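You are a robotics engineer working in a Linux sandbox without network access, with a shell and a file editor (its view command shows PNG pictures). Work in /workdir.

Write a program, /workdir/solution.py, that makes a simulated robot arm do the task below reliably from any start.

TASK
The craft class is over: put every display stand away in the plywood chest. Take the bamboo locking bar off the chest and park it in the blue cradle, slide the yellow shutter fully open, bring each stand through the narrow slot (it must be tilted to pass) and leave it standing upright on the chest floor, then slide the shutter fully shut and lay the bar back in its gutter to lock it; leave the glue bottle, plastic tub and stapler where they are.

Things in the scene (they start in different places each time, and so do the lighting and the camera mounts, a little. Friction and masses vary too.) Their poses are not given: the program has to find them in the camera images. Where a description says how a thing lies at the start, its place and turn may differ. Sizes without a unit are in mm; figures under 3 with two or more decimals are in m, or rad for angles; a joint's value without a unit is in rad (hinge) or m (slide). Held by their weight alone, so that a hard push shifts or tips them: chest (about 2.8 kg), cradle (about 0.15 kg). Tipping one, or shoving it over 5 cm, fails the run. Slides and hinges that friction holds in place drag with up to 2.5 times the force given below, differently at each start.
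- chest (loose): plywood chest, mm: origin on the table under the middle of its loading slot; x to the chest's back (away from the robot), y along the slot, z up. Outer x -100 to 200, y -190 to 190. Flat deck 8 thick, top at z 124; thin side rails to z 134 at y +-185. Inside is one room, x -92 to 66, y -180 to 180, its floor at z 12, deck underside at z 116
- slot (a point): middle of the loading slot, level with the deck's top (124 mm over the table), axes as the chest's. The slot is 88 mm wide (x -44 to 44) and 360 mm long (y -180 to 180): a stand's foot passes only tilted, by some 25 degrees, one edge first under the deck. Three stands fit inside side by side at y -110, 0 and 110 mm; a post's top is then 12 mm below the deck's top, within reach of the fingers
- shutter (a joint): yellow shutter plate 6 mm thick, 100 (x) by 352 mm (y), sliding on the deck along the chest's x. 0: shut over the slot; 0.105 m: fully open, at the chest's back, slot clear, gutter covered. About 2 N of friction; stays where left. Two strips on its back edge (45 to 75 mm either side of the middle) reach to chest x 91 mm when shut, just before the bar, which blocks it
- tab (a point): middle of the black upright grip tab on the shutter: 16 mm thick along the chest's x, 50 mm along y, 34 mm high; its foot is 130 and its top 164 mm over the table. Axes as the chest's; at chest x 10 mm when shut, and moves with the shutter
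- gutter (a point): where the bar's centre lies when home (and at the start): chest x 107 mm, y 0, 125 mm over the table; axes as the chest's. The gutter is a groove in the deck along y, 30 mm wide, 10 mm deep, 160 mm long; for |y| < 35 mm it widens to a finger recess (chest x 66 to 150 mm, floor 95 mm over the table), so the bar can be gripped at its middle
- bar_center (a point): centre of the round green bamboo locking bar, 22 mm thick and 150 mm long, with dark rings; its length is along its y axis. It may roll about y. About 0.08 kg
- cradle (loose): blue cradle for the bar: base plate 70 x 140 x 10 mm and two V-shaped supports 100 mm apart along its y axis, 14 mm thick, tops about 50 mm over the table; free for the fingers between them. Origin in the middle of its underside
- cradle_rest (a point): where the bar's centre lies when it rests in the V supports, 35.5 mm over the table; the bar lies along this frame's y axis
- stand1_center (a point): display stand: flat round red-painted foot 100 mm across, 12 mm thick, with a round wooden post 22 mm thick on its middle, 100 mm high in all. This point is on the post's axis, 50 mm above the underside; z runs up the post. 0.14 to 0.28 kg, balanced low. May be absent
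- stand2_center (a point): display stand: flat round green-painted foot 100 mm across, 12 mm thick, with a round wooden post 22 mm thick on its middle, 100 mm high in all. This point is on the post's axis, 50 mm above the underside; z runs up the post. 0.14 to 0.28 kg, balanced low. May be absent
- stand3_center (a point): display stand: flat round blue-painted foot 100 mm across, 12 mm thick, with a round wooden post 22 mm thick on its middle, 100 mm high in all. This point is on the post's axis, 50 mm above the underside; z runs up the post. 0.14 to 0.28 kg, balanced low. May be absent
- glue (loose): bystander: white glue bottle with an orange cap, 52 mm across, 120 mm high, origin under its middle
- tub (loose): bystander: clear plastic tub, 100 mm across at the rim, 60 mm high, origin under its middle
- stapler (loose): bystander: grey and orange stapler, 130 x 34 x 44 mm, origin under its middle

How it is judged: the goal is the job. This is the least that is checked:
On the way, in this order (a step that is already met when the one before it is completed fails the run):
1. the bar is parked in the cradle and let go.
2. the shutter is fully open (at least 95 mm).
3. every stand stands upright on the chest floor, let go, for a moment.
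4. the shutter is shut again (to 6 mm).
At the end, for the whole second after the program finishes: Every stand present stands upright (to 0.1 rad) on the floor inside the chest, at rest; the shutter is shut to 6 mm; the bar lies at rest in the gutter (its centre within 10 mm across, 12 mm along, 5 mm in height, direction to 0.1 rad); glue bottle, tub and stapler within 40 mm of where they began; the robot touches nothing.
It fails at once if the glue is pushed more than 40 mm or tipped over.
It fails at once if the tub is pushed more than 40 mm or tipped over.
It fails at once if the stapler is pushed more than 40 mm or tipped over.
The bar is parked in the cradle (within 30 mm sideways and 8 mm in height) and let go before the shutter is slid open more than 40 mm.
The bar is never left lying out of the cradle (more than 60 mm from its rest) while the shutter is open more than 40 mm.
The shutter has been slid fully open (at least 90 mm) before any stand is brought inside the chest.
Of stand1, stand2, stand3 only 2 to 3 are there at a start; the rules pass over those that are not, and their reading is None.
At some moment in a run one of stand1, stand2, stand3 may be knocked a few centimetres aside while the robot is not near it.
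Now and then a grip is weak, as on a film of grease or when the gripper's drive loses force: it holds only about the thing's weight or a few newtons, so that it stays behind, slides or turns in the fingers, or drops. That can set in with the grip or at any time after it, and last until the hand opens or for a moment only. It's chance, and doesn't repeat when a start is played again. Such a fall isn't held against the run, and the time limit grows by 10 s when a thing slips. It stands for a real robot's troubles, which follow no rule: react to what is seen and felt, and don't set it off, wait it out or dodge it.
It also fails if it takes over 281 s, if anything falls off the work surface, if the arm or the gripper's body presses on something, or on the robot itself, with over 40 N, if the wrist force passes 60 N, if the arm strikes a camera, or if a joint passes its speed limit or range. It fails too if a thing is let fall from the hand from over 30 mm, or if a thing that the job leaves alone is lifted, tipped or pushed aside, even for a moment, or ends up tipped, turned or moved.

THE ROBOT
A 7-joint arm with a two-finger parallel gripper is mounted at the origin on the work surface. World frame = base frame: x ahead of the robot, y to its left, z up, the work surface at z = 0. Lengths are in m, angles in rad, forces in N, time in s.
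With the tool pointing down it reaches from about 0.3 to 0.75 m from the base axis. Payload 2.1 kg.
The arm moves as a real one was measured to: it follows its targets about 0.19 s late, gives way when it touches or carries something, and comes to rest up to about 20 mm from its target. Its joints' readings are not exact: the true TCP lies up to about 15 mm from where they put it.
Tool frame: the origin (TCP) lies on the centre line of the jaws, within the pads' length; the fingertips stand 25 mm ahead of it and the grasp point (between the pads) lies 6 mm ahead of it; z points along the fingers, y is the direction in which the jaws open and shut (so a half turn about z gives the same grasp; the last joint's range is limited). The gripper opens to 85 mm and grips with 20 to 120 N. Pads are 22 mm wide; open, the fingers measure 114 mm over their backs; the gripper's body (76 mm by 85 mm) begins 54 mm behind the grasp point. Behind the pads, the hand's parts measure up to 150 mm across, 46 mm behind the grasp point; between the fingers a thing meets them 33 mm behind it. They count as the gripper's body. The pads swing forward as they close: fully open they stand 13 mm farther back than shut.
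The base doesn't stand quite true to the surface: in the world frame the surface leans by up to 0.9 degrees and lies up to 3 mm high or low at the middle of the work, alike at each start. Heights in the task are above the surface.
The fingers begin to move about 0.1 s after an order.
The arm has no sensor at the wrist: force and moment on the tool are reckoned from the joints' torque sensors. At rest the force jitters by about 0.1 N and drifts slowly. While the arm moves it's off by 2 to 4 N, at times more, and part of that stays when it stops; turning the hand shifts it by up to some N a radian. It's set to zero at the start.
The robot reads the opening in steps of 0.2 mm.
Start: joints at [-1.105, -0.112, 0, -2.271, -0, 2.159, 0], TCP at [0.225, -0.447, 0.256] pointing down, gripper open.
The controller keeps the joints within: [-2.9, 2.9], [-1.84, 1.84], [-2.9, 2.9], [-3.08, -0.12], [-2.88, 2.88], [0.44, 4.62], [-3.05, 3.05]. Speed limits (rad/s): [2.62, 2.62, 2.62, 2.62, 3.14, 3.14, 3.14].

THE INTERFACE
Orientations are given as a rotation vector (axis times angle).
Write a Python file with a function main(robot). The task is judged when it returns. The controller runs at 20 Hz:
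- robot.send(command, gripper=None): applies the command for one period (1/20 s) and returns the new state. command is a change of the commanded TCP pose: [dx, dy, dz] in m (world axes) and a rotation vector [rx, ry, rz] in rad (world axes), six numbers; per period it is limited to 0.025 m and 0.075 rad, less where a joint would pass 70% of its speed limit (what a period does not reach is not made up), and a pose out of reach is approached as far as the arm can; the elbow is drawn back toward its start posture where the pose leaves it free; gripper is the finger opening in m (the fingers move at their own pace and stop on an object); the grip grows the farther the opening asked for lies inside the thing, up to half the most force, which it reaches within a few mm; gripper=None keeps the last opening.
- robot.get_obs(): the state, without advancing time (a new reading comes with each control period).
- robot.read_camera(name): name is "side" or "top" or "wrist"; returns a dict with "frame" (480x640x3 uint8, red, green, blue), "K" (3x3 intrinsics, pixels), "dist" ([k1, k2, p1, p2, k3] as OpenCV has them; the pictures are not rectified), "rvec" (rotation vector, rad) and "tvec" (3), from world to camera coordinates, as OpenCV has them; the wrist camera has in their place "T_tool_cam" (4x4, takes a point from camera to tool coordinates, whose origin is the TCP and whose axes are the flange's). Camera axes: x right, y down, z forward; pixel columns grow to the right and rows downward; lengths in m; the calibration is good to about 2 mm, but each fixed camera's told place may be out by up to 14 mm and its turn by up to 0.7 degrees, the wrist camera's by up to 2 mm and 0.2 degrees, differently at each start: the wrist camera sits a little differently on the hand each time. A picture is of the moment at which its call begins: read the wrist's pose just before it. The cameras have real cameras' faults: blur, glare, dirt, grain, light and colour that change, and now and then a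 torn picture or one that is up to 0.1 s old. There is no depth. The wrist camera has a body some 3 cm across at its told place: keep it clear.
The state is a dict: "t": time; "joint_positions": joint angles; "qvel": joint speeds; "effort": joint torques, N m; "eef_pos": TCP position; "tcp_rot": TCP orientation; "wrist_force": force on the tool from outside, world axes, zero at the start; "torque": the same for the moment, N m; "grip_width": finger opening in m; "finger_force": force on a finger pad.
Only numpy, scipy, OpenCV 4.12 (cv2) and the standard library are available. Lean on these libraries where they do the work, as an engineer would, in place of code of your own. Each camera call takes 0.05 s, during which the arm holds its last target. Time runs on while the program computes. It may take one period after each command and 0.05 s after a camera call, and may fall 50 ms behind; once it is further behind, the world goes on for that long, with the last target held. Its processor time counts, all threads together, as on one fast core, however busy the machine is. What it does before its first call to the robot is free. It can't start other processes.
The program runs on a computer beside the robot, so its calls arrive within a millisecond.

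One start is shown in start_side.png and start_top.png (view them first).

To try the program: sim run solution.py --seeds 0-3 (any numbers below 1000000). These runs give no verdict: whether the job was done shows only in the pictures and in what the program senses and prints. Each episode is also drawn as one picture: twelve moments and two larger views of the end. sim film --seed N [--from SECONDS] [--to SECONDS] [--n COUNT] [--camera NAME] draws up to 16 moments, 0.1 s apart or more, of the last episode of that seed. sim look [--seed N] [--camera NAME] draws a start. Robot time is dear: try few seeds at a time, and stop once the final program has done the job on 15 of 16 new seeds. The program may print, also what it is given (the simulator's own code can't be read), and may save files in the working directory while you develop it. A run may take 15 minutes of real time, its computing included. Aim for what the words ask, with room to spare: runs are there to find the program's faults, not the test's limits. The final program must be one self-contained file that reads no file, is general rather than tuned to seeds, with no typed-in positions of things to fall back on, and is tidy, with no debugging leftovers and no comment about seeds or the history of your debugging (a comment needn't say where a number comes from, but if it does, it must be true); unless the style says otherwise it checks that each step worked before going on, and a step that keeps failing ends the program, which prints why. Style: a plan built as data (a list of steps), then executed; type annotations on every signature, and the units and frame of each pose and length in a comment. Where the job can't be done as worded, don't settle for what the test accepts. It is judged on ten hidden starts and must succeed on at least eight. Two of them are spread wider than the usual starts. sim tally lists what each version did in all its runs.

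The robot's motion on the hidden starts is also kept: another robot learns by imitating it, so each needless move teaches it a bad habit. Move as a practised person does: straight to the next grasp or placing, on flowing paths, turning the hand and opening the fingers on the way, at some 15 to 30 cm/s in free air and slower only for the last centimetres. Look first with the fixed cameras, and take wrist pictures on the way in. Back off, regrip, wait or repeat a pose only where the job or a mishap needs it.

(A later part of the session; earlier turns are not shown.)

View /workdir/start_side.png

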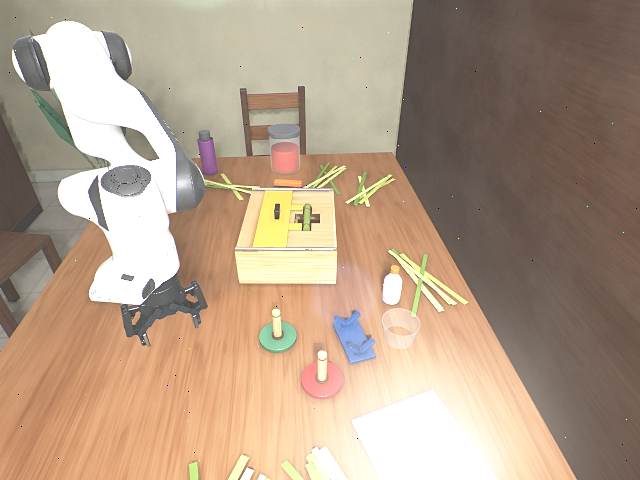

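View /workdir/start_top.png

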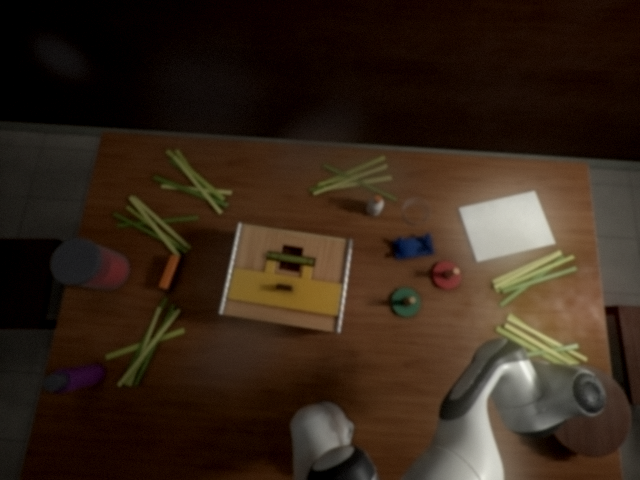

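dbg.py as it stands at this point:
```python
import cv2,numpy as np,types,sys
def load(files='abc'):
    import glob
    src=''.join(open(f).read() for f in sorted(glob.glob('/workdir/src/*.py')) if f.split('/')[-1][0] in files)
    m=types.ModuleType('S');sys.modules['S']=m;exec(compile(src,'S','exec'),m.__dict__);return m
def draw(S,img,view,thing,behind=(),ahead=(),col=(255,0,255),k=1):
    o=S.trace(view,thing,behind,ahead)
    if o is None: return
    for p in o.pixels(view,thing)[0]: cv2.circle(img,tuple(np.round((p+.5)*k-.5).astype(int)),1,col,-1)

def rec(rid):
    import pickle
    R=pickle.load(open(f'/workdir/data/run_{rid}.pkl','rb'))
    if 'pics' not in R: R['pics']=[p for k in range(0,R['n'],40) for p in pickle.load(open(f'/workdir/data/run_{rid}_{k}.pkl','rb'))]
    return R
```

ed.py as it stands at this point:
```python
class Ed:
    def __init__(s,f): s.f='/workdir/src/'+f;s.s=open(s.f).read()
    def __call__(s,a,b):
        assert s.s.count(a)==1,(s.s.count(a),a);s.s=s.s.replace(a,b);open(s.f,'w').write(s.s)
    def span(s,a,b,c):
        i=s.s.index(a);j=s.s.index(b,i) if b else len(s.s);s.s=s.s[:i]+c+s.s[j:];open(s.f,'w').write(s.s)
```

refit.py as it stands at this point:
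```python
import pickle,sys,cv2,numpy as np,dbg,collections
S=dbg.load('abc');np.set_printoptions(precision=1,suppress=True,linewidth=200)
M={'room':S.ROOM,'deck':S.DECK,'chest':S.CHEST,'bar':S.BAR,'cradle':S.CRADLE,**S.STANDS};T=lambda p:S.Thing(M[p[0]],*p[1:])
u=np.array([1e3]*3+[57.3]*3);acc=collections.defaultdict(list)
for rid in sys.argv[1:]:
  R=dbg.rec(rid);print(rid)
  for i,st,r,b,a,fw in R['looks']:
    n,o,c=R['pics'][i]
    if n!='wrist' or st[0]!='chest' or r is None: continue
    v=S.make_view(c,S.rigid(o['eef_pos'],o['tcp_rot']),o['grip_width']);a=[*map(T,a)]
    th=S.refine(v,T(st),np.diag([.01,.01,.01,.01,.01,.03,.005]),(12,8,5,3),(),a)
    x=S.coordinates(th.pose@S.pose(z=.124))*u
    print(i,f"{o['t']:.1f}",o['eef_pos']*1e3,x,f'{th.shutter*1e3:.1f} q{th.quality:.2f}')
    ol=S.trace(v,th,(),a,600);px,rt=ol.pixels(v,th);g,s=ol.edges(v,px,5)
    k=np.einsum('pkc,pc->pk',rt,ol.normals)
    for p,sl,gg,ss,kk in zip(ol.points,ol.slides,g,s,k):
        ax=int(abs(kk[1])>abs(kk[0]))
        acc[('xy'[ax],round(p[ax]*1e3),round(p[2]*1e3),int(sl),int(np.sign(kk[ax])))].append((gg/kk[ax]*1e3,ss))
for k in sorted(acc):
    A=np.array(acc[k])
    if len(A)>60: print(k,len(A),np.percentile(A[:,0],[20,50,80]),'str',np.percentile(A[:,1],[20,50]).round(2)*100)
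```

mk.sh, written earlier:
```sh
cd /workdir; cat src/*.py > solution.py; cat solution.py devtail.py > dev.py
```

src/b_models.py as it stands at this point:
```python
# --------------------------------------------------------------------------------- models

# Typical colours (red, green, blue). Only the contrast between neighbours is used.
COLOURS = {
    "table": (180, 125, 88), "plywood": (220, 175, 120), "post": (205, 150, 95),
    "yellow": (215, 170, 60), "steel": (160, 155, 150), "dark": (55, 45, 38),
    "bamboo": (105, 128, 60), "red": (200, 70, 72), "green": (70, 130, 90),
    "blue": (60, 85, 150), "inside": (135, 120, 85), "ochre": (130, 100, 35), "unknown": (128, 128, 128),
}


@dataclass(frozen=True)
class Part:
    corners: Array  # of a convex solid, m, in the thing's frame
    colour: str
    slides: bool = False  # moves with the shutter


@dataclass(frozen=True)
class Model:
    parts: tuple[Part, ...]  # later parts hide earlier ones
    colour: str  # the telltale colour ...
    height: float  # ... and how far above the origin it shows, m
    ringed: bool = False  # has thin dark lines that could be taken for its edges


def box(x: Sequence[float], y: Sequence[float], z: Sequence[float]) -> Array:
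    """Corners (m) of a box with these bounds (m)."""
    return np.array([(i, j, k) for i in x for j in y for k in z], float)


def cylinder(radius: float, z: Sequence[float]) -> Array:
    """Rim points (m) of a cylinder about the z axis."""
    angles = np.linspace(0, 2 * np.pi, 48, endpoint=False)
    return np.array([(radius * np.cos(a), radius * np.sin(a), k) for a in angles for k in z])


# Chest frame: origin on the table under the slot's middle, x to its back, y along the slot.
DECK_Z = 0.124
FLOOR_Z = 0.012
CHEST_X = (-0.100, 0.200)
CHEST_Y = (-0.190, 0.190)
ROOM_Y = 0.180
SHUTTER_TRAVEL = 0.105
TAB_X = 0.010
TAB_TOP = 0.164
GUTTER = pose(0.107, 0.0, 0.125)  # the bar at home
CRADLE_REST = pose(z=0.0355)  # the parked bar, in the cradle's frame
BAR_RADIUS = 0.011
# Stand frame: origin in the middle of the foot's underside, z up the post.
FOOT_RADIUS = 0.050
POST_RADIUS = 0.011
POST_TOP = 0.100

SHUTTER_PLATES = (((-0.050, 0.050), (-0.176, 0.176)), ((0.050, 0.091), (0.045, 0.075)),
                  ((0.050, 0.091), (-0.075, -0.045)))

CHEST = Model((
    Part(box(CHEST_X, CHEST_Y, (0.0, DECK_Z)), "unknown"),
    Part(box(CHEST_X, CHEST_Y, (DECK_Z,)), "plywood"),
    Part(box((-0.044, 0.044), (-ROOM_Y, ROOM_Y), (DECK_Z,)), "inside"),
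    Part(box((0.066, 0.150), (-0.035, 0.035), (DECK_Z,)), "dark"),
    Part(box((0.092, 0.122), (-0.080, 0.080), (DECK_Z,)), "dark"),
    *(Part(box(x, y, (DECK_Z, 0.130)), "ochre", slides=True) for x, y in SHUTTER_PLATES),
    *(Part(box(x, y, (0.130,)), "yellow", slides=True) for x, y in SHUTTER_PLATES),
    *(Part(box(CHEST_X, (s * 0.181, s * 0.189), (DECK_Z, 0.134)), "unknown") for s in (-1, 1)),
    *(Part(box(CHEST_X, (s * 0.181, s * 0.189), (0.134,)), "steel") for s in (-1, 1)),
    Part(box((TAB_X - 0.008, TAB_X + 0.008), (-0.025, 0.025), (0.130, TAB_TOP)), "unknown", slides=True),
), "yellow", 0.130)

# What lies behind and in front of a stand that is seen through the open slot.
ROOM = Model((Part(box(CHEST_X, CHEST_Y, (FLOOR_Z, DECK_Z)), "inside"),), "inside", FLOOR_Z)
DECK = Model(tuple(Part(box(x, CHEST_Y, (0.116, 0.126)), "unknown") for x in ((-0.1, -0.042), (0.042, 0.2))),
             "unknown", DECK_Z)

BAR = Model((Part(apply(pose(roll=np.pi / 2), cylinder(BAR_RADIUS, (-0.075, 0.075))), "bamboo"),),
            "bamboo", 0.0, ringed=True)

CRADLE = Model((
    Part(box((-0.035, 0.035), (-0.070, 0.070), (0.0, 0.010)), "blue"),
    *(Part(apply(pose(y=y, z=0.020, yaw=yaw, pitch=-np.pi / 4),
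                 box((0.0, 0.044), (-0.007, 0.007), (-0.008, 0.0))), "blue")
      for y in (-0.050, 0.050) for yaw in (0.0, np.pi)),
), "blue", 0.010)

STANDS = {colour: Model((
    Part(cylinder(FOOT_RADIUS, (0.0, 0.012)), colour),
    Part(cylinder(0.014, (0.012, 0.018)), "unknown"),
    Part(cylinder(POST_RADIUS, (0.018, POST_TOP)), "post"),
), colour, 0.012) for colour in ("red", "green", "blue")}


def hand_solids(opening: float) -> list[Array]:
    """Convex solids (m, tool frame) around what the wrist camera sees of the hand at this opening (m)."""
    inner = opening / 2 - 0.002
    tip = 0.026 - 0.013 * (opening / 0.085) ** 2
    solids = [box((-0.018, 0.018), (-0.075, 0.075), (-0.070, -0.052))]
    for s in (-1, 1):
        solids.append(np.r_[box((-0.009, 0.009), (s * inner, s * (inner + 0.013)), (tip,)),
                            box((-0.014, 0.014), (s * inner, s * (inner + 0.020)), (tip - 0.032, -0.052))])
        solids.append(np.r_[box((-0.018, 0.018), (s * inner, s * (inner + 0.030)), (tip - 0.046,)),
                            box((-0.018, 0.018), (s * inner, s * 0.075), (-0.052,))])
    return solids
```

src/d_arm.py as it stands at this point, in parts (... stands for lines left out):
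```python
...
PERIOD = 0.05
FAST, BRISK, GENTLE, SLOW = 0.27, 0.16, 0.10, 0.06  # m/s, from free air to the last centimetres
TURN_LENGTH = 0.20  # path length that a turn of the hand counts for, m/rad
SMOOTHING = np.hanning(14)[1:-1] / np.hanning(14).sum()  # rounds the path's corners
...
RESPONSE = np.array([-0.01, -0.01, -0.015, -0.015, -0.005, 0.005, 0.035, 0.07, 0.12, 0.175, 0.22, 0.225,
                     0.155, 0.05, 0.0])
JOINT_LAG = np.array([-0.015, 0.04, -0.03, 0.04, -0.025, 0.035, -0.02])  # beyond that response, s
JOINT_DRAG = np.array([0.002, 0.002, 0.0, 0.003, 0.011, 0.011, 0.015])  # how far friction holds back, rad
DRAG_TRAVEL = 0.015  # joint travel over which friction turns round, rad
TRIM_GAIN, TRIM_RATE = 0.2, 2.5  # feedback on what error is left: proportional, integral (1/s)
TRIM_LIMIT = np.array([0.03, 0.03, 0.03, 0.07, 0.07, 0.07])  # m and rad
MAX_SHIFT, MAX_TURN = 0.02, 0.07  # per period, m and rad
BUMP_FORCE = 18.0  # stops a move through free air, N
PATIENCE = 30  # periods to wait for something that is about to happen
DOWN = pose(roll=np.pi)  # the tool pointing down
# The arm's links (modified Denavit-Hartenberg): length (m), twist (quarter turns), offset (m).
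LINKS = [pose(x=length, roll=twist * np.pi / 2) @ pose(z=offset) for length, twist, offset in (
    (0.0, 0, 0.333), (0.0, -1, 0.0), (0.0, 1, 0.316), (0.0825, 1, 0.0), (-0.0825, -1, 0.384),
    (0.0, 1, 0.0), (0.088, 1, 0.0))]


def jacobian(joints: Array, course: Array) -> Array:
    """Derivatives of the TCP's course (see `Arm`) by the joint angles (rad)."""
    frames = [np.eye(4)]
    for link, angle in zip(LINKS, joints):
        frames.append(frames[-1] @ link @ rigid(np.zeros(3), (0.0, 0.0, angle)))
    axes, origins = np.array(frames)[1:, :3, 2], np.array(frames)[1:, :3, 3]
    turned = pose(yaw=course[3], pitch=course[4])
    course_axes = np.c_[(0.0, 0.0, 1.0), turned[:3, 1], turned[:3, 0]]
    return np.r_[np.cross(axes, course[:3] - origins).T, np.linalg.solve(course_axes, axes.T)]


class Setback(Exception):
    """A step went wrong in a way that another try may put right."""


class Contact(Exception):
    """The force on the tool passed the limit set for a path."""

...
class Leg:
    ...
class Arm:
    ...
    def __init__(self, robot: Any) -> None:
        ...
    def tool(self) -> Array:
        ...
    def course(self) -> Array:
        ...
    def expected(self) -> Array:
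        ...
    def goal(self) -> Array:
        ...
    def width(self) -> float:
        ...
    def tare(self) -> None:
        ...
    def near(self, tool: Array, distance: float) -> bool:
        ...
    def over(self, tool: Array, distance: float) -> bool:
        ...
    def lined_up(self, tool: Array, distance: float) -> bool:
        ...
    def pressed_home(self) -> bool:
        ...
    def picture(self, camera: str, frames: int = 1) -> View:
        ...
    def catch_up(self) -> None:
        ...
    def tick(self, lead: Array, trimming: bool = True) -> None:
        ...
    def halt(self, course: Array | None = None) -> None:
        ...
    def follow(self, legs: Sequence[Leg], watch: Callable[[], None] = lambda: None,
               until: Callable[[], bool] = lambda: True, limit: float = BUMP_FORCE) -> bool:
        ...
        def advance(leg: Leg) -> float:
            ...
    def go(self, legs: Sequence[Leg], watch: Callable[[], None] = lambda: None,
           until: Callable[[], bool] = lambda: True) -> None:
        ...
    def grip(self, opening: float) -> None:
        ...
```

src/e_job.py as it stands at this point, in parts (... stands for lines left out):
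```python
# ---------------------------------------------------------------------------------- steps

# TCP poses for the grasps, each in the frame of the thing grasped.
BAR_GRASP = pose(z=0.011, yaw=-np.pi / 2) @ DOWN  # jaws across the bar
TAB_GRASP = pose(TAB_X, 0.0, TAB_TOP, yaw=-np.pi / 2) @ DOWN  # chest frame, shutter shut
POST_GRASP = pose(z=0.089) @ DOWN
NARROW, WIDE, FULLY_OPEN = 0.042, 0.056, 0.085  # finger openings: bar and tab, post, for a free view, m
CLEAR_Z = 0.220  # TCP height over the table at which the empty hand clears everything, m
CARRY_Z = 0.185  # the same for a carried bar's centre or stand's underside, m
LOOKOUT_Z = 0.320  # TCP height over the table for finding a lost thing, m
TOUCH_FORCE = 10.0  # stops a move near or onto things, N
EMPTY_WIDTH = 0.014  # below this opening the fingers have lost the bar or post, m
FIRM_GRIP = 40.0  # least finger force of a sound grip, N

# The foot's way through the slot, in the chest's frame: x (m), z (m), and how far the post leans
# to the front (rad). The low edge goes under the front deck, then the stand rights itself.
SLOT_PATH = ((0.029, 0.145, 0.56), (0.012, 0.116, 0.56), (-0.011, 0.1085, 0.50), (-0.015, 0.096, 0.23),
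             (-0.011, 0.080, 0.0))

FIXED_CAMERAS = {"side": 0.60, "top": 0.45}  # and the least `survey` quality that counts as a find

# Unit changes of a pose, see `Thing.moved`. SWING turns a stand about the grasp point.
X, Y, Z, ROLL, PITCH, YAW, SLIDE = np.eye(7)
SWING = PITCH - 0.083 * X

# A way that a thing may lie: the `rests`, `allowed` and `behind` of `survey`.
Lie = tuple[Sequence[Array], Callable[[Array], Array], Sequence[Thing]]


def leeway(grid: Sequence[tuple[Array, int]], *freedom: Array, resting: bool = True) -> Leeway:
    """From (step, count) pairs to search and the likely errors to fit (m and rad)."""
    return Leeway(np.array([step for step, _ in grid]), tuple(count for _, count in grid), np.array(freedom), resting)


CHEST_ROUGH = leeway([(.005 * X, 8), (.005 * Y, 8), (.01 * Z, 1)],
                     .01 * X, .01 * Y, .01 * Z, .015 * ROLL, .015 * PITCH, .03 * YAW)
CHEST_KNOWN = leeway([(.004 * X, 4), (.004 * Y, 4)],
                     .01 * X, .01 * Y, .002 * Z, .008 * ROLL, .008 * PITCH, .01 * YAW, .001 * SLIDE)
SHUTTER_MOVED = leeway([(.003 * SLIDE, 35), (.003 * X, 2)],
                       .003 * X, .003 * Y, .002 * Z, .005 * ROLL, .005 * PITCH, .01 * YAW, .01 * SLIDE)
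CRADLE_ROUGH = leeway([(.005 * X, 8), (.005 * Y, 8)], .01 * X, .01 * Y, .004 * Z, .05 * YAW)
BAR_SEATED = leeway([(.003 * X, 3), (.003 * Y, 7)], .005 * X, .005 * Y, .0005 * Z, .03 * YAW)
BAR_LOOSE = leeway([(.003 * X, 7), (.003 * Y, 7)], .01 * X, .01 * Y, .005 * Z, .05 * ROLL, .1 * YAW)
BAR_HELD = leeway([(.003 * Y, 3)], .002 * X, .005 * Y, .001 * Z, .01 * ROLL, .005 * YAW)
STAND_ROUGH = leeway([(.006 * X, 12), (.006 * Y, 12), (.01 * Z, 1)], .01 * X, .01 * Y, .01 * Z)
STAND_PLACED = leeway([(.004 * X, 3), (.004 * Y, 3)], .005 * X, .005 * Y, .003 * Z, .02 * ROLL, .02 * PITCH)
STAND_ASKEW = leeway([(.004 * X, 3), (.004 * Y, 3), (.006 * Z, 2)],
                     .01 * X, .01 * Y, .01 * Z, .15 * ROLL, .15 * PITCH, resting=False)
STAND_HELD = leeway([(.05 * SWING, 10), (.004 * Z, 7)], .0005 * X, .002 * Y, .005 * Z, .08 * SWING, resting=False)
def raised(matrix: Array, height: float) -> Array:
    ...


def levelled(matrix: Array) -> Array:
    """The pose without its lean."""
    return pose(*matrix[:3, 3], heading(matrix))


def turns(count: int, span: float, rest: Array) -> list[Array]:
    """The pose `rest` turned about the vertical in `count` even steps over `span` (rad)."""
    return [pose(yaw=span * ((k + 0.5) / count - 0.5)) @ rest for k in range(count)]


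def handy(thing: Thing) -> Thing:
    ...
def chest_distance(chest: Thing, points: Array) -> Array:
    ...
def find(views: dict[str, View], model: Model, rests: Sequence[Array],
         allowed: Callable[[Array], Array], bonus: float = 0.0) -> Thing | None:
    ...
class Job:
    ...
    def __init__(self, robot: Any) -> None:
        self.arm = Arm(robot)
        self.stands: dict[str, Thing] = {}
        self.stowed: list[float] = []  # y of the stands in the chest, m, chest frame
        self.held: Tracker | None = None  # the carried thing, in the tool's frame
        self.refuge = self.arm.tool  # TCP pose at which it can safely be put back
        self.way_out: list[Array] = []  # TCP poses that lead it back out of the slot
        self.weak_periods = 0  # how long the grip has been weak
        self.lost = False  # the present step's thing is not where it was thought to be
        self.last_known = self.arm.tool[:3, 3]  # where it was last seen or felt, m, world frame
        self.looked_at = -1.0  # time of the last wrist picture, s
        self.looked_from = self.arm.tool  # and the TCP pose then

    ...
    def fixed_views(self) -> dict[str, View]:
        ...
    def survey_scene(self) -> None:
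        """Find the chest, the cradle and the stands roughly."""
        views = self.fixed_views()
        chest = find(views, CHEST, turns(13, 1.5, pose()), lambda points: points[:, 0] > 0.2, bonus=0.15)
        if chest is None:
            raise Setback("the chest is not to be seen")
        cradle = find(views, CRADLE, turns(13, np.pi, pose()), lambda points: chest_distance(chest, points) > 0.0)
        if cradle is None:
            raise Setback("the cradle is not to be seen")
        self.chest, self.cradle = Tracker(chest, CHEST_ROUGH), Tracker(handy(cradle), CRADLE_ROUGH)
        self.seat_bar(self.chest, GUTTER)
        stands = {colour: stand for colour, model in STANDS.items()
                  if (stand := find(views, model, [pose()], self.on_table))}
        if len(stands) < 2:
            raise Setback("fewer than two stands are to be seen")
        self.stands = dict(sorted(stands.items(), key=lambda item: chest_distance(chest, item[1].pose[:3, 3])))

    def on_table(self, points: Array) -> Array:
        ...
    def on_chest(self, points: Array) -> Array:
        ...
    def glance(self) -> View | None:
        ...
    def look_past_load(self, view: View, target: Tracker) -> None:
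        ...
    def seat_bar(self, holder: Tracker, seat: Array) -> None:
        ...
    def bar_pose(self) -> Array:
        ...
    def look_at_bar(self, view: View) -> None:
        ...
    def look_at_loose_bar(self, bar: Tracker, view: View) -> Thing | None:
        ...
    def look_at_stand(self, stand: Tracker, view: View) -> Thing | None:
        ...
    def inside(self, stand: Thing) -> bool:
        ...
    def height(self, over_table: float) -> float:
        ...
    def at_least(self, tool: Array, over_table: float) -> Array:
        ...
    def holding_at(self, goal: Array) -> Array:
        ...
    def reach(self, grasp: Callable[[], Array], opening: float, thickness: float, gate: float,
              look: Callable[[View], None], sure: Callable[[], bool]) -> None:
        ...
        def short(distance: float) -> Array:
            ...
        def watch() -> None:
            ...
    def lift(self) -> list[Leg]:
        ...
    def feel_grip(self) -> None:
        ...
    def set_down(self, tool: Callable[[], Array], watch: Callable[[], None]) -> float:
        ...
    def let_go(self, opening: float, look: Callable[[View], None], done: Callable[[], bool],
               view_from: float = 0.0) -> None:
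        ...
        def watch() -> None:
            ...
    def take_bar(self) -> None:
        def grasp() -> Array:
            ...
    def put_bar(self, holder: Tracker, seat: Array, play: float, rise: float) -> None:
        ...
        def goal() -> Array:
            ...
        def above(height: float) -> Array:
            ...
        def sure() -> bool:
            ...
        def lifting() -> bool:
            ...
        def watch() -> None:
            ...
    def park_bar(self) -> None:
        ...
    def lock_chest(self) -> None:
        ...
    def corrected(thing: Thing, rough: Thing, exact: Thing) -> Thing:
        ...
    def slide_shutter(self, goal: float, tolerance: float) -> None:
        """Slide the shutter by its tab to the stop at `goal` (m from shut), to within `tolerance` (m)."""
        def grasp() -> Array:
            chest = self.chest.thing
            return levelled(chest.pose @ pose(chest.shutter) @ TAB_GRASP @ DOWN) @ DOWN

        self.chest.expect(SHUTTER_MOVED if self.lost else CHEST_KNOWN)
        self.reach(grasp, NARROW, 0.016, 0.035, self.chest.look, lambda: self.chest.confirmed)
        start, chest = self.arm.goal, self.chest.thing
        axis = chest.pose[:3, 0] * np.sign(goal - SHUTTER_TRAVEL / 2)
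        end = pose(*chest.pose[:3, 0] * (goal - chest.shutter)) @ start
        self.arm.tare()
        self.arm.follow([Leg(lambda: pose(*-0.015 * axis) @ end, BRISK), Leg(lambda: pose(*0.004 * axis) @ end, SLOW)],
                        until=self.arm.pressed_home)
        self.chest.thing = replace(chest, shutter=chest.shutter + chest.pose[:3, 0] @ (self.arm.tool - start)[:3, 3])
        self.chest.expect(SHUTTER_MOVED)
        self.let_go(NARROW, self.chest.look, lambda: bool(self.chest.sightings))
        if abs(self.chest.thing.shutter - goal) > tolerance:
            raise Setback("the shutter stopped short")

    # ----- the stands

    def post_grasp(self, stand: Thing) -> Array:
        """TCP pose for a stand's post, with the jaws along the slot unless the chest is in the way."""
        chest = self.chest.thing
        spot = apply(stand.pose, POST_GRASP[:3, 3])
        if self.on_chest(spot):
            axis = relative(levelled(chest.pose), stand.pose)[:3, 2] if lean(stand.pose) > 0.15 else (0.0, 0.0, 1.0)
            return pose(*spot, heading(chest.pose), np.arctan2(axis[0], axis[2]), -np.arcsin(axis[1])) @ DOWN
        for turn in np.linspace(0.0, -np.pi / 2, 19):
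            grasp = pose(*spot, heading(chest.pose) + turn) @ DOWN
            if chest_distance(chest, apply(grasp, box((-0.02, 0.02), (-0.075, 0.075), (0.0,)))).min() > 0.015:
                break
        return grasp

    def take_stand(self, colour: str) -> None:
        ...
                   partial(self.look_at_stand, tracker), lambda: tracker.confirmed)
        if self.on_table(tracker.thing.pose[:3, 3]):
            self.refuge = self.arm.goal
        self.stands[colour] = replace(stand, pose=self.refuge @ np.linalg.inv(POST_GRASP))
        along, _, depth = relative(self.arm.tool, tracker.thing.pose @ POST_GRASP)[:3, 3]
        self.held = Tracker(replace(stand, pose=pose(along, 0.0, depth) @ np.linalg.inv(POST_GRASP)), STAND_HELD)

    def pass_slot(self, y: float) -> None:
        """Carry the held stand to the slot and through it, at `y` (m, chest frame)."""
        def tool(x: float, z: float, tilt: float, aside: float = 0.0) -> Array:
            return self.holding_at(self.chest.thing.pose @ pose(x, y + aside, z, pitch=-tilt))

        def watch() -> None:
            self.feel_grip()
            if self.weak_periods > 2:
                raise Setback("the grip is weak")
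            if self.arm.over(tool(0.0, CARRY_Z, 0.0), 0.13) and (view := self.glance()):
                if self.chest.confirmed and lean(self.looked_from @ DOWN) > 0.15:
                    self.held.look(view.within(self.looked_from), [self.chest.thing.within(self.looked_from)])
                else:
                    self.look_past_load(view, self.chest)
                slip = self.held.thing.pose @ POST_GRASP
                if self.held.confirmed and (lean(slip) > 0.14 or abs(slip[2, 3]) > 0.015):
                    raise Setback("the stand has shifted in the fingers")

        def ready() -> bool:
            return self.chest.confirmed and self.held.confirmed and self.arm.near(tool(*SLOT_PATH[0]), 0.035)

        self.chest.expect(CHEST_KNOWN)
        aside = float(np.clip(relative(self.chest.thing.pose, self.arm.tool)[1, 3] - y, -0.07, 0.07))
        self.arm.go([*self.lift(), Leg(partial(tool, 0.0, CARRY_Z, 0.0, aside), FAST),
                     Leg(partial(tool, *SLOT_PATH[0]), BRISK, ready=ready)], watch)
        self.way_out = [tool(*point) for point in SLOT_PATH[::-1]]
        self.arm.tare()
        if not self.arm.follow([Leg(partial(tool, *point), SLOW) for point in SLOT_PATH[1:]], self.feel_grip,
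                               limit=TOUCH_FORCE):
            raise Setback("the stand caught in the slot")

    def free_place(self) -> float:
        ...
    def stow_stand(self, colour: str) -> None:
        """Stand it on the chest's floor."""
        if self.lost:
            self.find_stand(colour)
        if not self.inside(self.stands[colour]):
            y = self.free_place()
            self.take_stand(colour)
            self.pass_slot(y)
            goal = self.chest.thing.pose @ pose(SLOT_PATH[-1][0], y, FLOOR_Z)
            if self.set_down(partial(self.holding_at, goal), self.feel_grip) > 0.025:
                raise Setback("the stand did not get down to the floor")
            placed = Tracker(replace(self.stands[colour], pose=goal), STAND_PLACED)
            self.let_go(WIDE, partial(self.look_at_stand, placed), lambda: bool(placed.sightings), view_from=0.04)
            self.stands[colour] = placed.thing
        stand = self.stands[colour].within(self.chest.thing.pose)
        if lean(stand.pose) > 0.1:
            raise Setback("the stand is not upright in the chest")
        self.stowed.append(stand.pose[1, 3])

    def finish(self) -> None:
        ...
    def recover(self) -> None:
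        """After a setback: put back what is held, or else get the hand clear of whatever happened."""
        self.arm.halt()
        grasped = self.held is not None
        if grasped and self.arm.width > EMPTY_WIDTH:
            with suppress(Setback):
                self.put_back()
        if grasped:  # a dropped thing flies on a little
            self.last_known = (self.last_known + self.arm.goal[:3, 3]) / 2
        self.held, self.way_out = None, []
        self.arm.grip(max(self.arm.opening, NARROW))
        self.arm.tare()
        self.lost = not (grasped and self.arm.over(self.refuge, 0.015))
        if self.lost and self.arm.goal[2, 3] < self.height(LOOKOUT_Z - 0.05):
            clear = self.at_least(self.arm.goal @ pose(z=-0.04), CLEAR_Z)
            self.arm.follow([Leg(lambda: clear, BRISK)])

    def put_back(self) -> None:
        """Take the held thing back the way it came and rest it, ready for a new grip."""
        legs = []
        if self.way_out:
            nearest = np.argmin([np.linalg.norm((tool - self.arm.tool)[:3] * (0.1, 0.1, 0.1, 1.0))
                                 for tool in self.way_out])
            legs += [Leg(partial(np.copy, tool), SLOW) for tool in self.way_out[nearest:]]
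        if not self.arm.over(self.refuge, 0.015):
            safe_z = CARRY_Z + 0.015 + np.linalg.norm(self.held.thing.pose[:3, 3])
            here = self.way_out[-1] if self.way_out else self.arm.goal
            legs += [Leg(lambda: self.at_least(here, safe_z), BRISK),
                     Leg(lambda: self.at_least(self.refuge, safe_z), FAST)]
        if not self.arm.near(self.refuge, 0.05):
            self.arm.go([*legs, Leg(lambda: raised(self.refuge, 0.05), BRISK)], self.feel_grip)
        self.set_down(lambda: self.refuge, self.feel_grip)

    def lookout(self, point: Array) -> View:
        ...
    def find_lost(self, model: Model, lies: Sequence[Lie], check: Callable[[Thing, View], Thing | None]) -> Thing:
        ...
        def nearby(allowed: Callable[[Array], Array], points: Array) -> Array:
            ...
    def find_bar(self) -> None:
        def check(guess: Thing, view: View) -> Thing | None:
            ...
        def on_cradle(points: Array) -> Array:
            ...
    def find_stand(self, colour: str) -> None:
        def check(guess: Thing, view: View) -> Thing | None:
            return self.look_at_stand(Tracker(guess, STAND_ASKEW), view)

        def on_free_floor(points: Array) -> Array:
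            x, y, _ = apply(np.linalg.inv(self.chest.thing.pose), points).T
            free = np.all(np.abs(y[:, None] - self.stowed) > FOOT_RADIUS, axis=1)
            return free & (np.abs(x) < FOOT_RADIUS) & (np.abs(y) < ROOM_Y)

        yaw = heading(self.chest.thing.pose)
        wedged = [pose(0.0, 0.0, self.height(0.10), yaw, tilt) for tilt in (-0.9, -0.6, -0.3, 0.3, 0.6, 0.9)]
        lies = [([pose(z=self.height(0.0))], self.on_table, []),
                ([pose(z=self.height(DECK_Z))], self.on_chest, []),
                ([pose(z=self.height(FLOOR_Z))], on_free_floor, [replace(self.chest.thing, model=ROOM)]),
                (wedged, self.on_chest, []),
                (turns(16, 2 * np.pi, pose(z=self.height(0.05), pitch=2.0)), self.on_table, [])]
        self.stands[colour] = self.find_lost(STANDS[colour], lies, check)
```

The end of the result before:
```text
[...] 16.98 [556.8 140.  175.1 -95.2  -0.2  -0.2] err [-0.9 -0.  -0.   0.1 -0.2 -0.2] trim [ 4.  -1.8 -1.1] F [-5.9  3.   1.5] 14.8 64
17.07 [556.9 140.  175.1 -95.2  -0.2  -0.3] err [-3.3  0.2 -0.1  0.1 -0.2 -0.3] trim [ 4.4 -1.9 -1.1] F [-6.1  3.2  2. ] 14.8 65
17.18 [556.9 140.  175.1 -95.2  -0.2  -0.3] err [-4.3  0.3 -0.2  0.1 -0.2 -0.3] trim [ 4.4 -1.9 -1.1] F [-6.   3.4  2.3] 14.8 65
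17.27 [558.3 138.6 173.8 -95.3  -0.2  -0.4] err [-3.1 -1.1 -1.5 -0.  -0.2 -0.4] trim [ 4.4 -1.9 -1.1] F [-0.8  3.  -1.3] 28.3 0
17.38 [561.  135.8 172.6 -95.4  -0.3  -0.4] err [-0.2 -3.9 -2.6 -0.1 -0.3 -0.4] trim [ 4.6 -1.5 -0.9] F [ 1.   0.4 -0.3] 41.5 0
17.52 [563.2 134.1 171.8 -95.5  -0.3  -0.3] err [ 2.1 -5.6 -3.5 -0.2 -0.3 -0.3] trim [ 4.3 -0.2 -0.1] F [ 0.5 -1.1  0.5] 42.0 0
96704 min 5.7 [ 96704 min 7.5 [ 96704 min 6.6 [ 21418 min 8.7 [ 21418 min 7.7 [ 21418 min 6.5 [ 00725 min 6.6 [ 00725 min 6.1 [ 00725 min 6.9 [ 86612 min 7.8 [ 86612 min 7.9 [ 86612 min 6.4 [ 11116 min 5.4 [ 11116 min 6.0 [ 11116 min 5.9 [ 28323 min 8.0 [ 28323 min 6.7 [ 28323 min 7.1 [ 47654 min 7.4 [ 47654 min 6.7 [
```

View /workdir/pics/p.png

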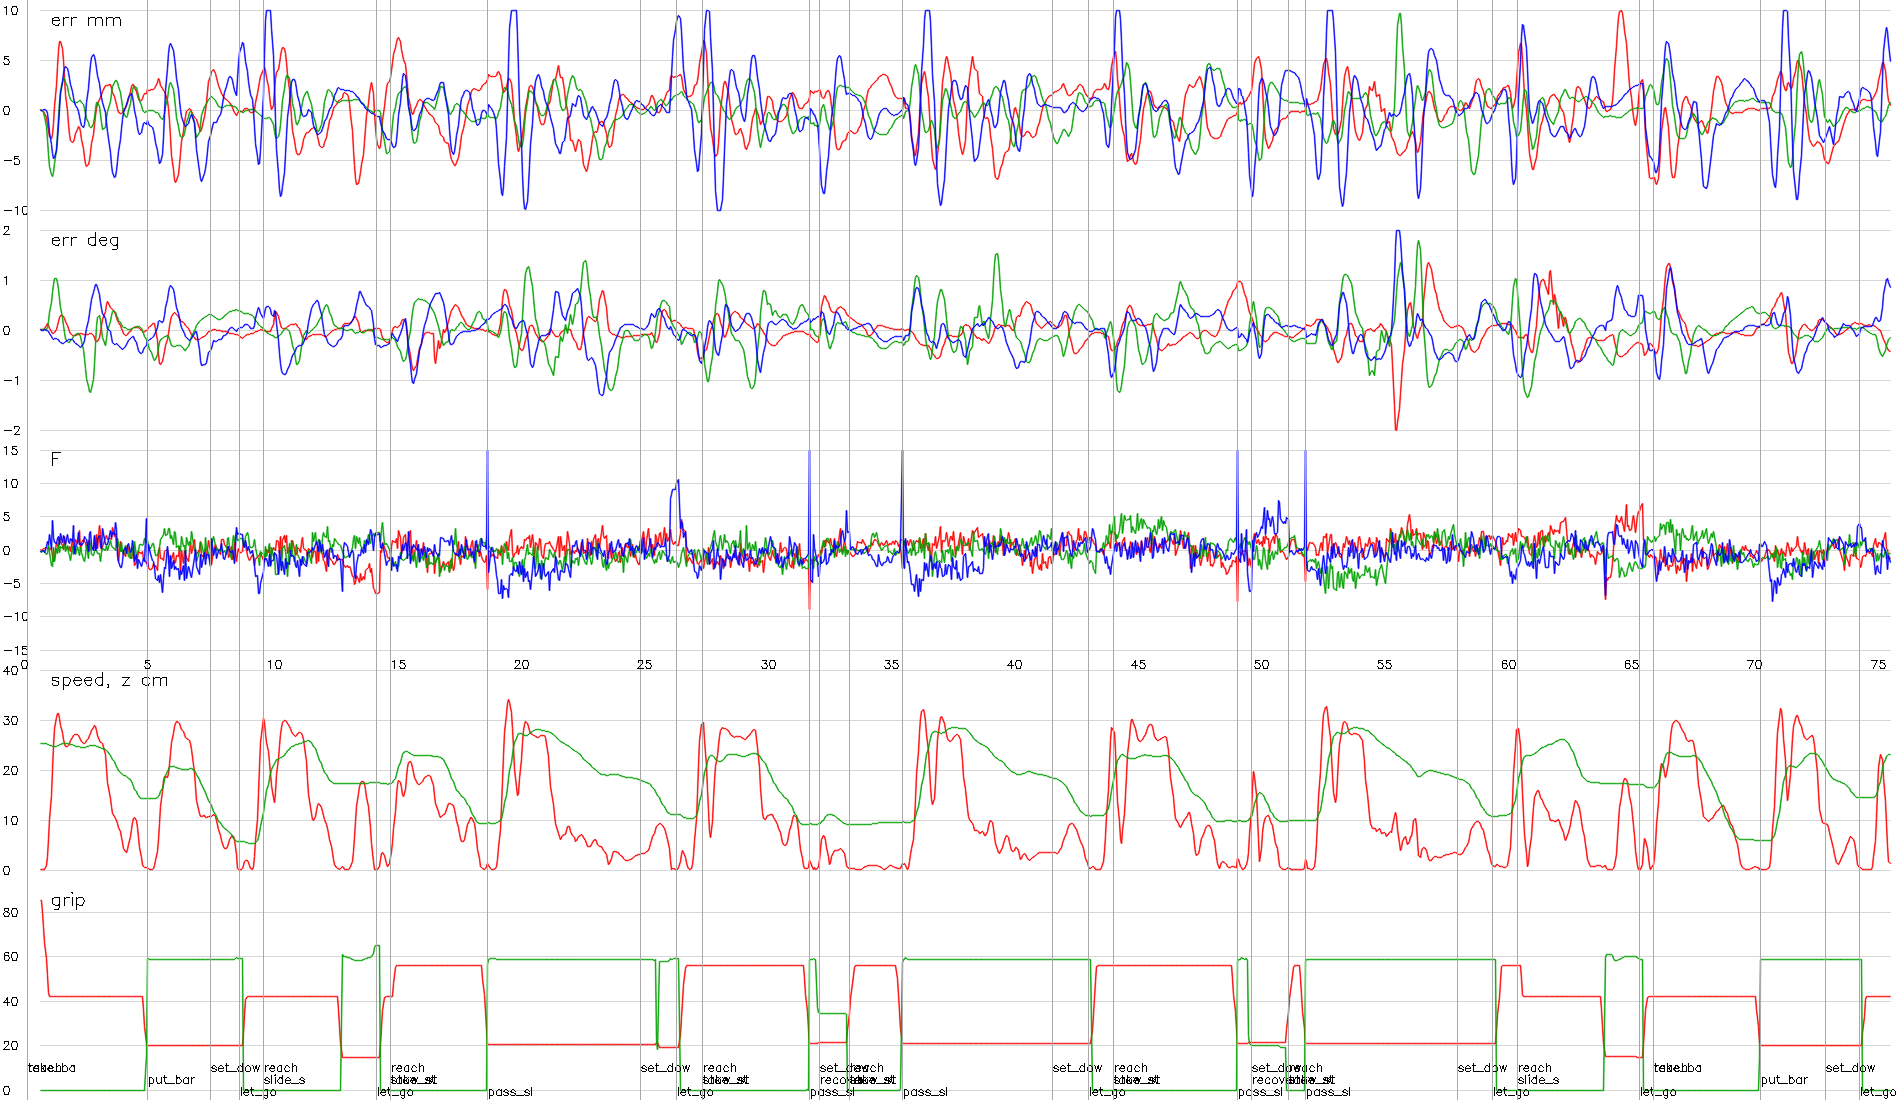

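```bash
cd /workdir; cat > jl.py <<'E'
import dbg,sys,numpy as np
np.set_printoptions(precision=2,suppress=True,linewidth=200)
for rid in sys.argv[1:]:
    R=dbg.rec(rid);Q=np.array([k[0]['joint_positions'] for k in R['ticks']]);ch=[l for l in R['looks'] if l[1][0]=='chest' and l[2]][-1][2][1]
    print(rid,ch[:2,3],round(np.degrees(np.arctan2(ch[1,0],ch[0,0]))),Q.min(0),Q.max(0))
E
python3 jl.py 96704 21418 71734 00725 86612 11116 28323 47654 02006 76858 74500 92385; python3 - <<'E'
import dbg,numpy as np
np.set_printoptions(precision=2,suppress=True,linewidth=200)
for k in dbg.rec('28323')['ticks'][::2]:
    if 54.3<k[0]['t']<57.5: print(round(k[0]['t'],2),k[2],k[0]['joint_positions'],((k[2]-k[1])[:3]*1e3).round())
E
```

```text
96704 [0.39 0.28] -6 [-1.11 -0.75 -0.6  -3.07 -1.01  1.95 -0.78] [ 0.75  0.69  1.   -1.49  0.36  2.89  2.3 ]
21418 [0.49 0.19] -4 [-1.11 -0.42 -0.4  -2.97 -0.94  1.95 -0.76] [ 0.49  0.83  0.87 -1.34  0.17  3.19  2.06]
71734 [0.54 0.23] -3 [-1.11 -0.35 -0.47 -2.66 -1.08  1.96 -0.7 ] [ 0.48  0.77  0.65 -1.46  0.14  3.02  2.09]
00725 [0.48 0.09] 6 [-1.11 -0.4  -0.29 -2.98 -0.25  1.97 -0.85] [ 0.33  0.83  0.74 -1.34  0.44  3.22  1.73]
86612 [0.46 0.23] -6 [-1.11 -0.52 -0.56 -3.02 -1.07  1.91 -0.79] [ 0.6   0.74  1.01 -1.38  0.2   3.13  2.17]
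11116 [0.57 0.16] -2 [-1.11 -0.29 -0.42 -2.73 -1.11  1.94 -0.87] [ 0.41  0.66  0.58 -1.48  0.12  3.18  1.93]
28323 [0.43 0.13] -1 [-1.11 -0.8  -0.49 -3.07 -0.42  2.03 -0.78] [ 0.43  0.76  0.93 -1.49  1.23  3.02  1.9 ]
47654 [0.45 0.15] -5 [-1.11 -0.59 -0.37 -3.07 -0.51  1.9  -0.78] [ 0.36  0.74  0.95 -1.38  0.4   3.14  2.01]
02006 [0.48 0.11] -2 [-1.1  -0.48 -0.39 -3.04 -0.68  1.98 -0.76] [ 0.33  0.66  0.89 -1.62  0.26  3.27  1.89]
76858 [0.46 0.26] -1 [-1.11 -0.45 -0.36 -2.92 -1.08  1.94 -0.73] [ 0.55  0.68  0.81 -1.48  0.21  3.1   2.14]
74500 [0.53 0.23] -3 [-1.11 -0.37 -0.31 -2.75 -1.14  1.95 -0.65] [ 0.49  0.66  0.98 -1.52  0.16  3.14  2.1 ]
92385 [0.48 0.24] 4 [-1.11 -0.41 -0.37 -2.87 -1.06  2.01 -0.83] [ 0.52  0.78  0.64 -1.45  0.18  3.12  2.02]
54.31 [ 0.42 -0.14  0.28 -0.03 -0.03 -0.01] [-0.49 -0.34  0.16 -2.43  0.06  2.13 -0.34] [-3.  1.  2.]
54.41 [ 0.42 -0.12  0.28 -0.03 -0.03 -0.01] [-0.46 -0.37  0.18 -2.47  0.08  2.13 -0.3 ] [-2.  1.  1.]
54.56 [ 0.42 -0.08  0.28 -0.02 -0.05 -0.02] [-0.41 -0.42  0.21 -2.52  0.1   2.16 -0.24] [ 0.  2. -1.]
54.71 [ 0.42 -0.06  0.28 -0.02 -0.1  -0.02] [-0.38 -0.46  0.23 -2.57  0.12  2.22 -0.21] [ 2.  0. -2.]
54.81 [ 0.41 -0.05  0.27 -0.02 -0.13 -0.02] [-0.36 -0.49  0.23 -2.62  0.13  2.27 -0.2 ] [ 2. -1. -3.]
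54.96 [ 0.41 -0.04  0.26 -0.02 -0.19 -0.02] [-0.33 -0.53  0.23 -2.69  0.16  2.36 -0.2 ] [ 2. -3. -4.]
55.11 [ 0.41 -0.03  0.26 -0.02 -0.26 -0.02] [-0.29 -0.57  0.23 -2.76  0.19  2.46 -0.19] [ 2. -2. -4.]
55.21 [ 0.41 -0.03  0.25 -0.02 -0.3  -0.02] [-0.27 -0.6   0.23 -2.81  0.2   2.52 -0.19] [-0. -1. -3.]
55.36 [ 0.4  -0.02  0.25 -0.02 -0.37 -0.02] [-0.23 -0.64  0.23 -2.89  0.23  2.63 -0.18] [-1. -1. -2.]
55.51 [ 0.4  -0.01  0.24 -0.02 -0.44 -0.02] [-0.19 -0.66  0.23 -2.96  0.27  2.74 -0.17] [-1. -2. -0.]
55.61 [ 0.4  -0.    0.24 -0.02 -0.48 -0.02] [-0.16 -0.68  0.24 -3.    0.29  2.81 -0.17] [-3. -2. -1.]
55.71 [ 0.4   0.    0.23 -0.04 -0.52  0.  ] [-0.15 -0.68  0.28 -3.04  0.37  2.87 -0.18] [-3.  0. -0.]
55.81 [ 0.39  0.01  0.23 -0.05 -0.55  0.02] [-0.15 -0.68  0.36 -3.05  0.54  2.91 -0.26] [-4.  6. -1.]
55.91 [ 0.39  0.02  0.23 -0.04 -0.56  0.02] [-0.17 -0.68  0.44 -3.06  0.69  2.94 -0.34] [-5. 10. -0.]
56.01 [ 0.39  0.02  0.22 -0.03 -0.57  0.01] [-0.19 -0.68  0.51 -3.06  0.8   2.95 -0.41] [-4.  8.  0.]
56.11 [ 0.39  0.02  0.22 -0.02 -0.58 -0.  ] [-0.21 -0.68  0.55 -3.07  0.91  2.96 -0.5 ] [-4.  4.  2.]
56.21 [ 0.39  0.01  0.22 -0.01 -0.6  -0.02] [-0.23 -0.68  0.59 -3.07  1.01  2.98 -0.59] [-4. -1.  3.]
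56.31 [ 0.38  0.01  0.21 -0.01 -0.6  -0.02] [-0.24 -0.67  0.62 -3.07  1.08  2.99 -0.65] [-3. -3.  4.]
56.41 [ 0.38  0.01  0.21 -0.01 -0.59 -0.02] [-0.25 -0.66  0.64 -3.07  1.14  2.99 -0.68] [-2. -2.  2.]
56.51 [ 0.38  0.01  0.2  -0.02 -0.58 -0.02] [-0.27 -0.66  0.69 -3.07  1.18  2.98 -0.7 ] [-2. -0. -1.]
56.61 [ 0.37  0.01  0.19 -0.02 -0.55 -0.01] [-0.32 -0.67  0.75 -3.07  1.21  2.93 -0.7 ] [-4.  2. -6.]
56.71 [ 0.37  0.01  0.19 -0.02 -0.53 -0.01] [-0.36 -0.7   0.8  -3.07  1.23  2.87 -0.71] [-4.  2. -9.]
56.81 [ 0.37  0.01  0.19 -0.02 -0.52 -0.01] [-0.4  -0.74  0.82 -3.07  1.23  2.83 -0.71] [-2.  1. -6.]
56.91 [ 0.37  0.01  0.19 -0.01 -0.52 -0.01] [-0.41 -0.77  0.83 -3.07  1.22  2.79 -0.71] [-0.  1. -1.]
57.01 [ 0.37  0.01  0.2   0.   -0.51 -0.02] [-0.43 -0.79  0.83 -3.06  1.19  2.75 -0.7 ] [1. 2. 3.]
57.11 [ 0.37  0.02  0.2   0.   -0.49 -0.02] [-0.46 -0.8   0.83 -3.04  1.14  2.71 -0.67] [2. 4. 6.]
57.21 [ 0.37  0.02  0.2   0.   -0.46 -0.02] [-0.49 -0.8   0.84 -3.02  1.1   2.67 -0.64] [2. 4. 6.]
57.31 [ 0.37  0.01  0.2  -0.   -0.43 -0.02] [-0.53 -0.8   0.85 -3.    1.06  2.64 -0.62] [1. 2. 6.]
57.41 [ 0.37  0.01  0.2  -0.01 -0.4  -0.02] [-0.57 -0.79  0.86 -2.98  1.02  2.6  -0.6 ] [-0.  0.  5.]
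```

```bash
cd /workdir; python3 - <<'E'
from ed import Ed
r=Ed('b_models.py')
r('''    Part(box((-0.044, 0.044)''','''    Part(box((0.192, CHEST_X[1]), CHEST_Y, (DECK_Z,)), "pale"),
    Part(box((-0.044, 0.044)''')
r('''"ochre": (130, 100, 35), "unknown"''','''"ochre": (130, 100, 35),
    "pale": (225, 200, 135), "unknown"''')
r=Ed('d_arm.py')
r('''class Setback''','''def arm_span(tool: Array) -> float:
    """Distance from shoulder to wrist (m) for a TCP pose, which says how far the elbow is bent."""
    shoulder = apply(np.linalg.inv(tool @ pose(z=-WRIST_TO_TCP)), LINKS[0][:3, 3])
    return float(np.hypot(np.hypot(*shoulder[:2]) - LINKS[-1][0, 3], shoulder[2]))


class Setback''')
r('''    (0.0, 1, 0.0), (0.088, 1, 0.0))]
''','''    (0.0, 1, 0.0), (0.088, 1, 0.0))]
WRIST_TO_TCP = 0.255  # from the last link's origin, m
SPAN_RANGE = (0.24, 0.67)  # `arm_span` that keeps the elbow off its stop and short of straight, m
''')
r=Ed('e_job.py')
r('''POST_GRASP = pose(z=0.089) @ DOWN
''','''POST_GRASP_Z = 0.083  # height of the grasp point on a stand's post, m
MAX_SLANT = 0.35  # how far the hand may lean back from the post, rad
HAND_CORNERS = np.r_[box((-0.02, 0.02), (-0.075, 0.075), (-0.040,)),  # m, tool frame
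                     box((-0.038, 0.038), (-0.043, 0.043), (-0.048,))]
''')
r("PITCH - 0.083 * X","PITCH - POST_GRASP_Z * X")
r('''def turns(''','''def post_grip(slant: float) -> Array:
    """TCP pose on a stand's post, in the stand's frame, with the hand leaning back by `slant` (rad)."""
    return pose(z=POST_GRASP_Z, pitch=slant) @ pose(z=0.006) @ DOWN


def turns(''')
r.span("    def post_grasp","    def pass_slot",'''    def slant_for(self, y: float) -> float:
        """The least slant of the grip (rad) that spares the elbow at the slot at `y` (m, chest frame)."""
        feet = [self.chest.thing.pose @ pose(x, y, z, pitch=-tilt) for x, z, tilt in SLOT_PATH]
        return next((slant for slant in np.arange(0.0, MAX_SLANT, 0.05)
                     if min(arm_span(foot @ post_grip(slant)) for foot in feet) > SPAN_RANGE[0]), MAX_SLANT)

    def facing(self, stand: Thing, turn: float) -> Array:
        """The stand's pose, spun about its post to face `turn` (rad) off the chest's x axis."""
        yaw = heading(self.chest.thing.pose) + turn
        axis = apply(pose(yaw=-yaw), stand.pose[:3, 2]) if lean(stand.pose) > UPRIGHT else (0.0, 0.0, 1.0)
        return pose(*stand.pose[:3, 3], yaw, np.arctan2(axis[0], axis[2]), -np.arcsin(axis[1]))

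    def turn_for(self, stand: Thing, grip: Array) -> float:
        """The least turn of the grasp (rad) that keeps the hand off the chest and within reach."""
        def cost(turn: float) -> float:
            tool = self.facing(stand, turn) @ grip
            crowding = 0.015 - chest_distance(self.chest.thing, apply(tool, HAND_CORNERS)).min()
            stretch = arm_span(raised(tool, CARRY_Z)) - SPAN_RANGE[1]
            return abs(turn) + 200 * max(crowding, 0.0) + 100 * max(stretch, 0.0)

        return 0.0 if self.on_chest(stand.pose[:3, 3]) else min(np.linspace(-np.pi / 2, np.pi / 2, 19), key=cost)

    def take_stand(self, colour: str, y: float) -> Array:
        """Grasp a stand for the place at `y` (m, chest frame); returns the TCP's pose in its frame."""
        def look(view: View) -> None:
            nonlocal turn
            if self.look_at_stand(tracker, view) and len(tracker.sightings) < 3:
                turn = self.turn_for(tracker.thing, grip)

        stand = self.stands[colour]
        upright = lean(stand.pose) < UPRIGHT
        tracker = Tracker(stand, STAND_ROUGH if upright else STAND_ASKEW)
        grip = post_grip(self.slant_for(y) if upright else 0.0)
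        turn = self.turn_for(stand, grip)
        self.reach(lambda: self.facing(tracker.thing, turn) @ grip, WIDE, 2 * POST_RADIUS, 0.055, look,
                   lambda: tracker.confirmed)
        along, _, depth = relative(self.arm.tool, self.facing(tracker.thing, turn) @ grip)[:3, 3]
        self.held = Tracker(replace(stand, pose=pose(along, 0.0, depth) @ np.linalg.inv(grip)), STAND_HELD)
        if upright and self.on_table(tracker.thing.pose[:3, 3]):
            self.spots[colour] = self.facing(tracker.thing, turn)
        self.stands[colour], self.refuge = replace(stand, pose=self.spots[colour]), self.spots[colour] @ grip
        return grip

''')
r('''        self.stowed: list''','''        self.spots: dict[str, Array] = {}  # the pose in which each last stood on the table
        self.stowed: list''')
r("def pass_slot(self, y: float) -> None:","def pass_slot(self, y: float, grip: Array) -> None:")
r('''at `y` (m, chest frame)."""
        def tool(''','''at `y` (m, chest frame).

        `grip` is the TCP's pose in the stand's frame as it was grasped.
        """
        def tool(''')
r("lean(self.looked_from @ DOWN) > 0.15:","coordinates(self.looked_from @ DOWN)[4] < -0.15:")
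r("self.held.thing.pose @ POST_GRASP","self.held.thing.pose @ grip")
r('''            self.take_stand(colour)
            self.pass_slot(y)
''','''            self.pass_slot(y, self.take_stand(colour, y))
''')
r.s=r.s.replace("self.arm.over(self.refuge, 0.015)","self.arm.over(levelled(self.refuge), 0.015)")
r("EMPTY_WIDTH = ","UPRIGHT = 0.1  # the most that an upright stand seems to lean, rad\nEMPTY_WIDTH = ")
r("if lean(stand.pose) > 0.1:","if lean(stand.pose) > UPRIGHT:")
r('''        self.stands[colour] = self.find_lost(STANDS[colour], lies, check)
''','''        stand = self.find_lost(STANDS[colour], lies, check)
        if lean(stand.pose) > 1.2:
            raise Setback("it has fallen over, and this program cannot right it")
        self.stands[colour] = stand
''')
r("SHUTTER_MOVED = leeway([(.003 * SLIDE, 35), (.003 * X, 2)],","SHUTTER_MOVED = leeway([(.003 * SLIDE, 35)],")
r("self.let_go(NARROW, self.chest.look, lambda: bool(self.chest.sightings))","self.let_go(NARROW, self.chest.look, lambda: bool(self.chest.sightings), view_from=0.02)")
r('''        self.stands = dict(sorted(''','''        self.spots = {colour: stand.pose for colour, stand in stands.items()}
        self.stands = dict(sorted(''')
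E
OMP_NUM_THREADS=1 python3 refit.py 47654 28323 86612 | grep -E "^\('x'|^(20|23|27|30) "; sh mk.sh;  sim run dev.py --seeds 17-18 | grep -v drawn
```

```text
20 17.4 [561.  135.8 172.6] [451.2 150.7 129.2  -5.2  -2.3  -0.2] 96.5 q0.56
23 20.7 [555.5 142.2 172.8] [451.  150.8 129.1  -5.2  -2.5  -0.2] 95.9 q0.55
27 24.3 [556.  141.7 172.7] [449.3 150.9 129.1  -5.2  -2.3  -0.2] 96.9 q0.53
30 27.6 [554.8 141.3 173. ] [450.7 150.8 129.   -5.2  -2.5  -0.2] 94.6 q0.54
23 21.3 [433.2 118.3 277.9] [424.2 126.9 132.1  -1.4  -2.1  -0.5] 104.4 q0.81
('x', -100, 124, 0, -1) 4050 [-0.2 -0.   0.1] str [27. 39.]
('x', -100, 134, 0, -1) 101 [0.1 0.4 0.7] str [27. 35.]
('x', -50, 124, 1, -1) 2167 [-1.6 -0.4  3. ] str [20. 34.]
('x', -50, 130, 1, -1) 6538 [-0.   0.1  0.2] str [16. 20.]
('x', -44, 124, 0, -1) 4619 [-0.   0.2  0.4] str [ 7. 12.]
('x', 44, 124, 0, 1) 4304 [-1.2 -0.3 -0.1] str [ 4. 10.]
('x', 50, 124, 1, 1) 1517 [-2.  -1.5  0.1] str [18. 23.]
('x', 50, 130, 1, 1) 4629 [-0.2 -0.   0.1] str [16. 23.]
('x', 66, 124, 0, -1) 1211 [-0.   0.1  1.8] str [16. 21.]
('x', 91, 124, 1, 1) 233 [-1.3 -1.1 -0.4] str [15. 19.]
('x', 91, 130, 1, 1) 1384 [-0.1  0.1  0.5] str [14. 20.]
('x', 92, 124, 0, -1) 319 [-0.   0.1  0.5] str [14. 20.]
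('x', 122, 124, 0, 1) 1195 [-0.5 -0.2 -0. ] str [16. 26.]
('x', 150, 124, 0, 1) 1357 [-1.3 -0.8 -0.2] str [13. 24.]
('x', 192, 124, 0, -1) 5791 [0.1 0.2 0.4] str [ 7. 15.]
('x', 200, 124, 0, 1) 6283 [-0.2 -0.1  0.1] str [22. 39.]
seed 17: ran (74.67 s, 0.62 s of it while the program computed)
  peaks (forces smoothed over 0.04 s; joint_speed as a share of its limit): {'wrist_N': 8.02, 'joint_speed': 0.45}
  printed:
    [19.7] Trying to stow the red stand: the grip is weak.
    [73.4] The stands are put away and the chest is locked.
    rec 68642
seed 18: ran (63.51 s, 1.01 s of it while the program computed)
  peaks (forces smoothed over 0.04 s; joint_speed as a share of its limit): {'wrist_N': 11.02, 'joint_speed': 0.43}
  printed:
    [6.0] Trying to park the bar in the cradle: the grip is weak.
    [62.1] The stands are put away and the chest is locked.
    rec 38481
2 run
```

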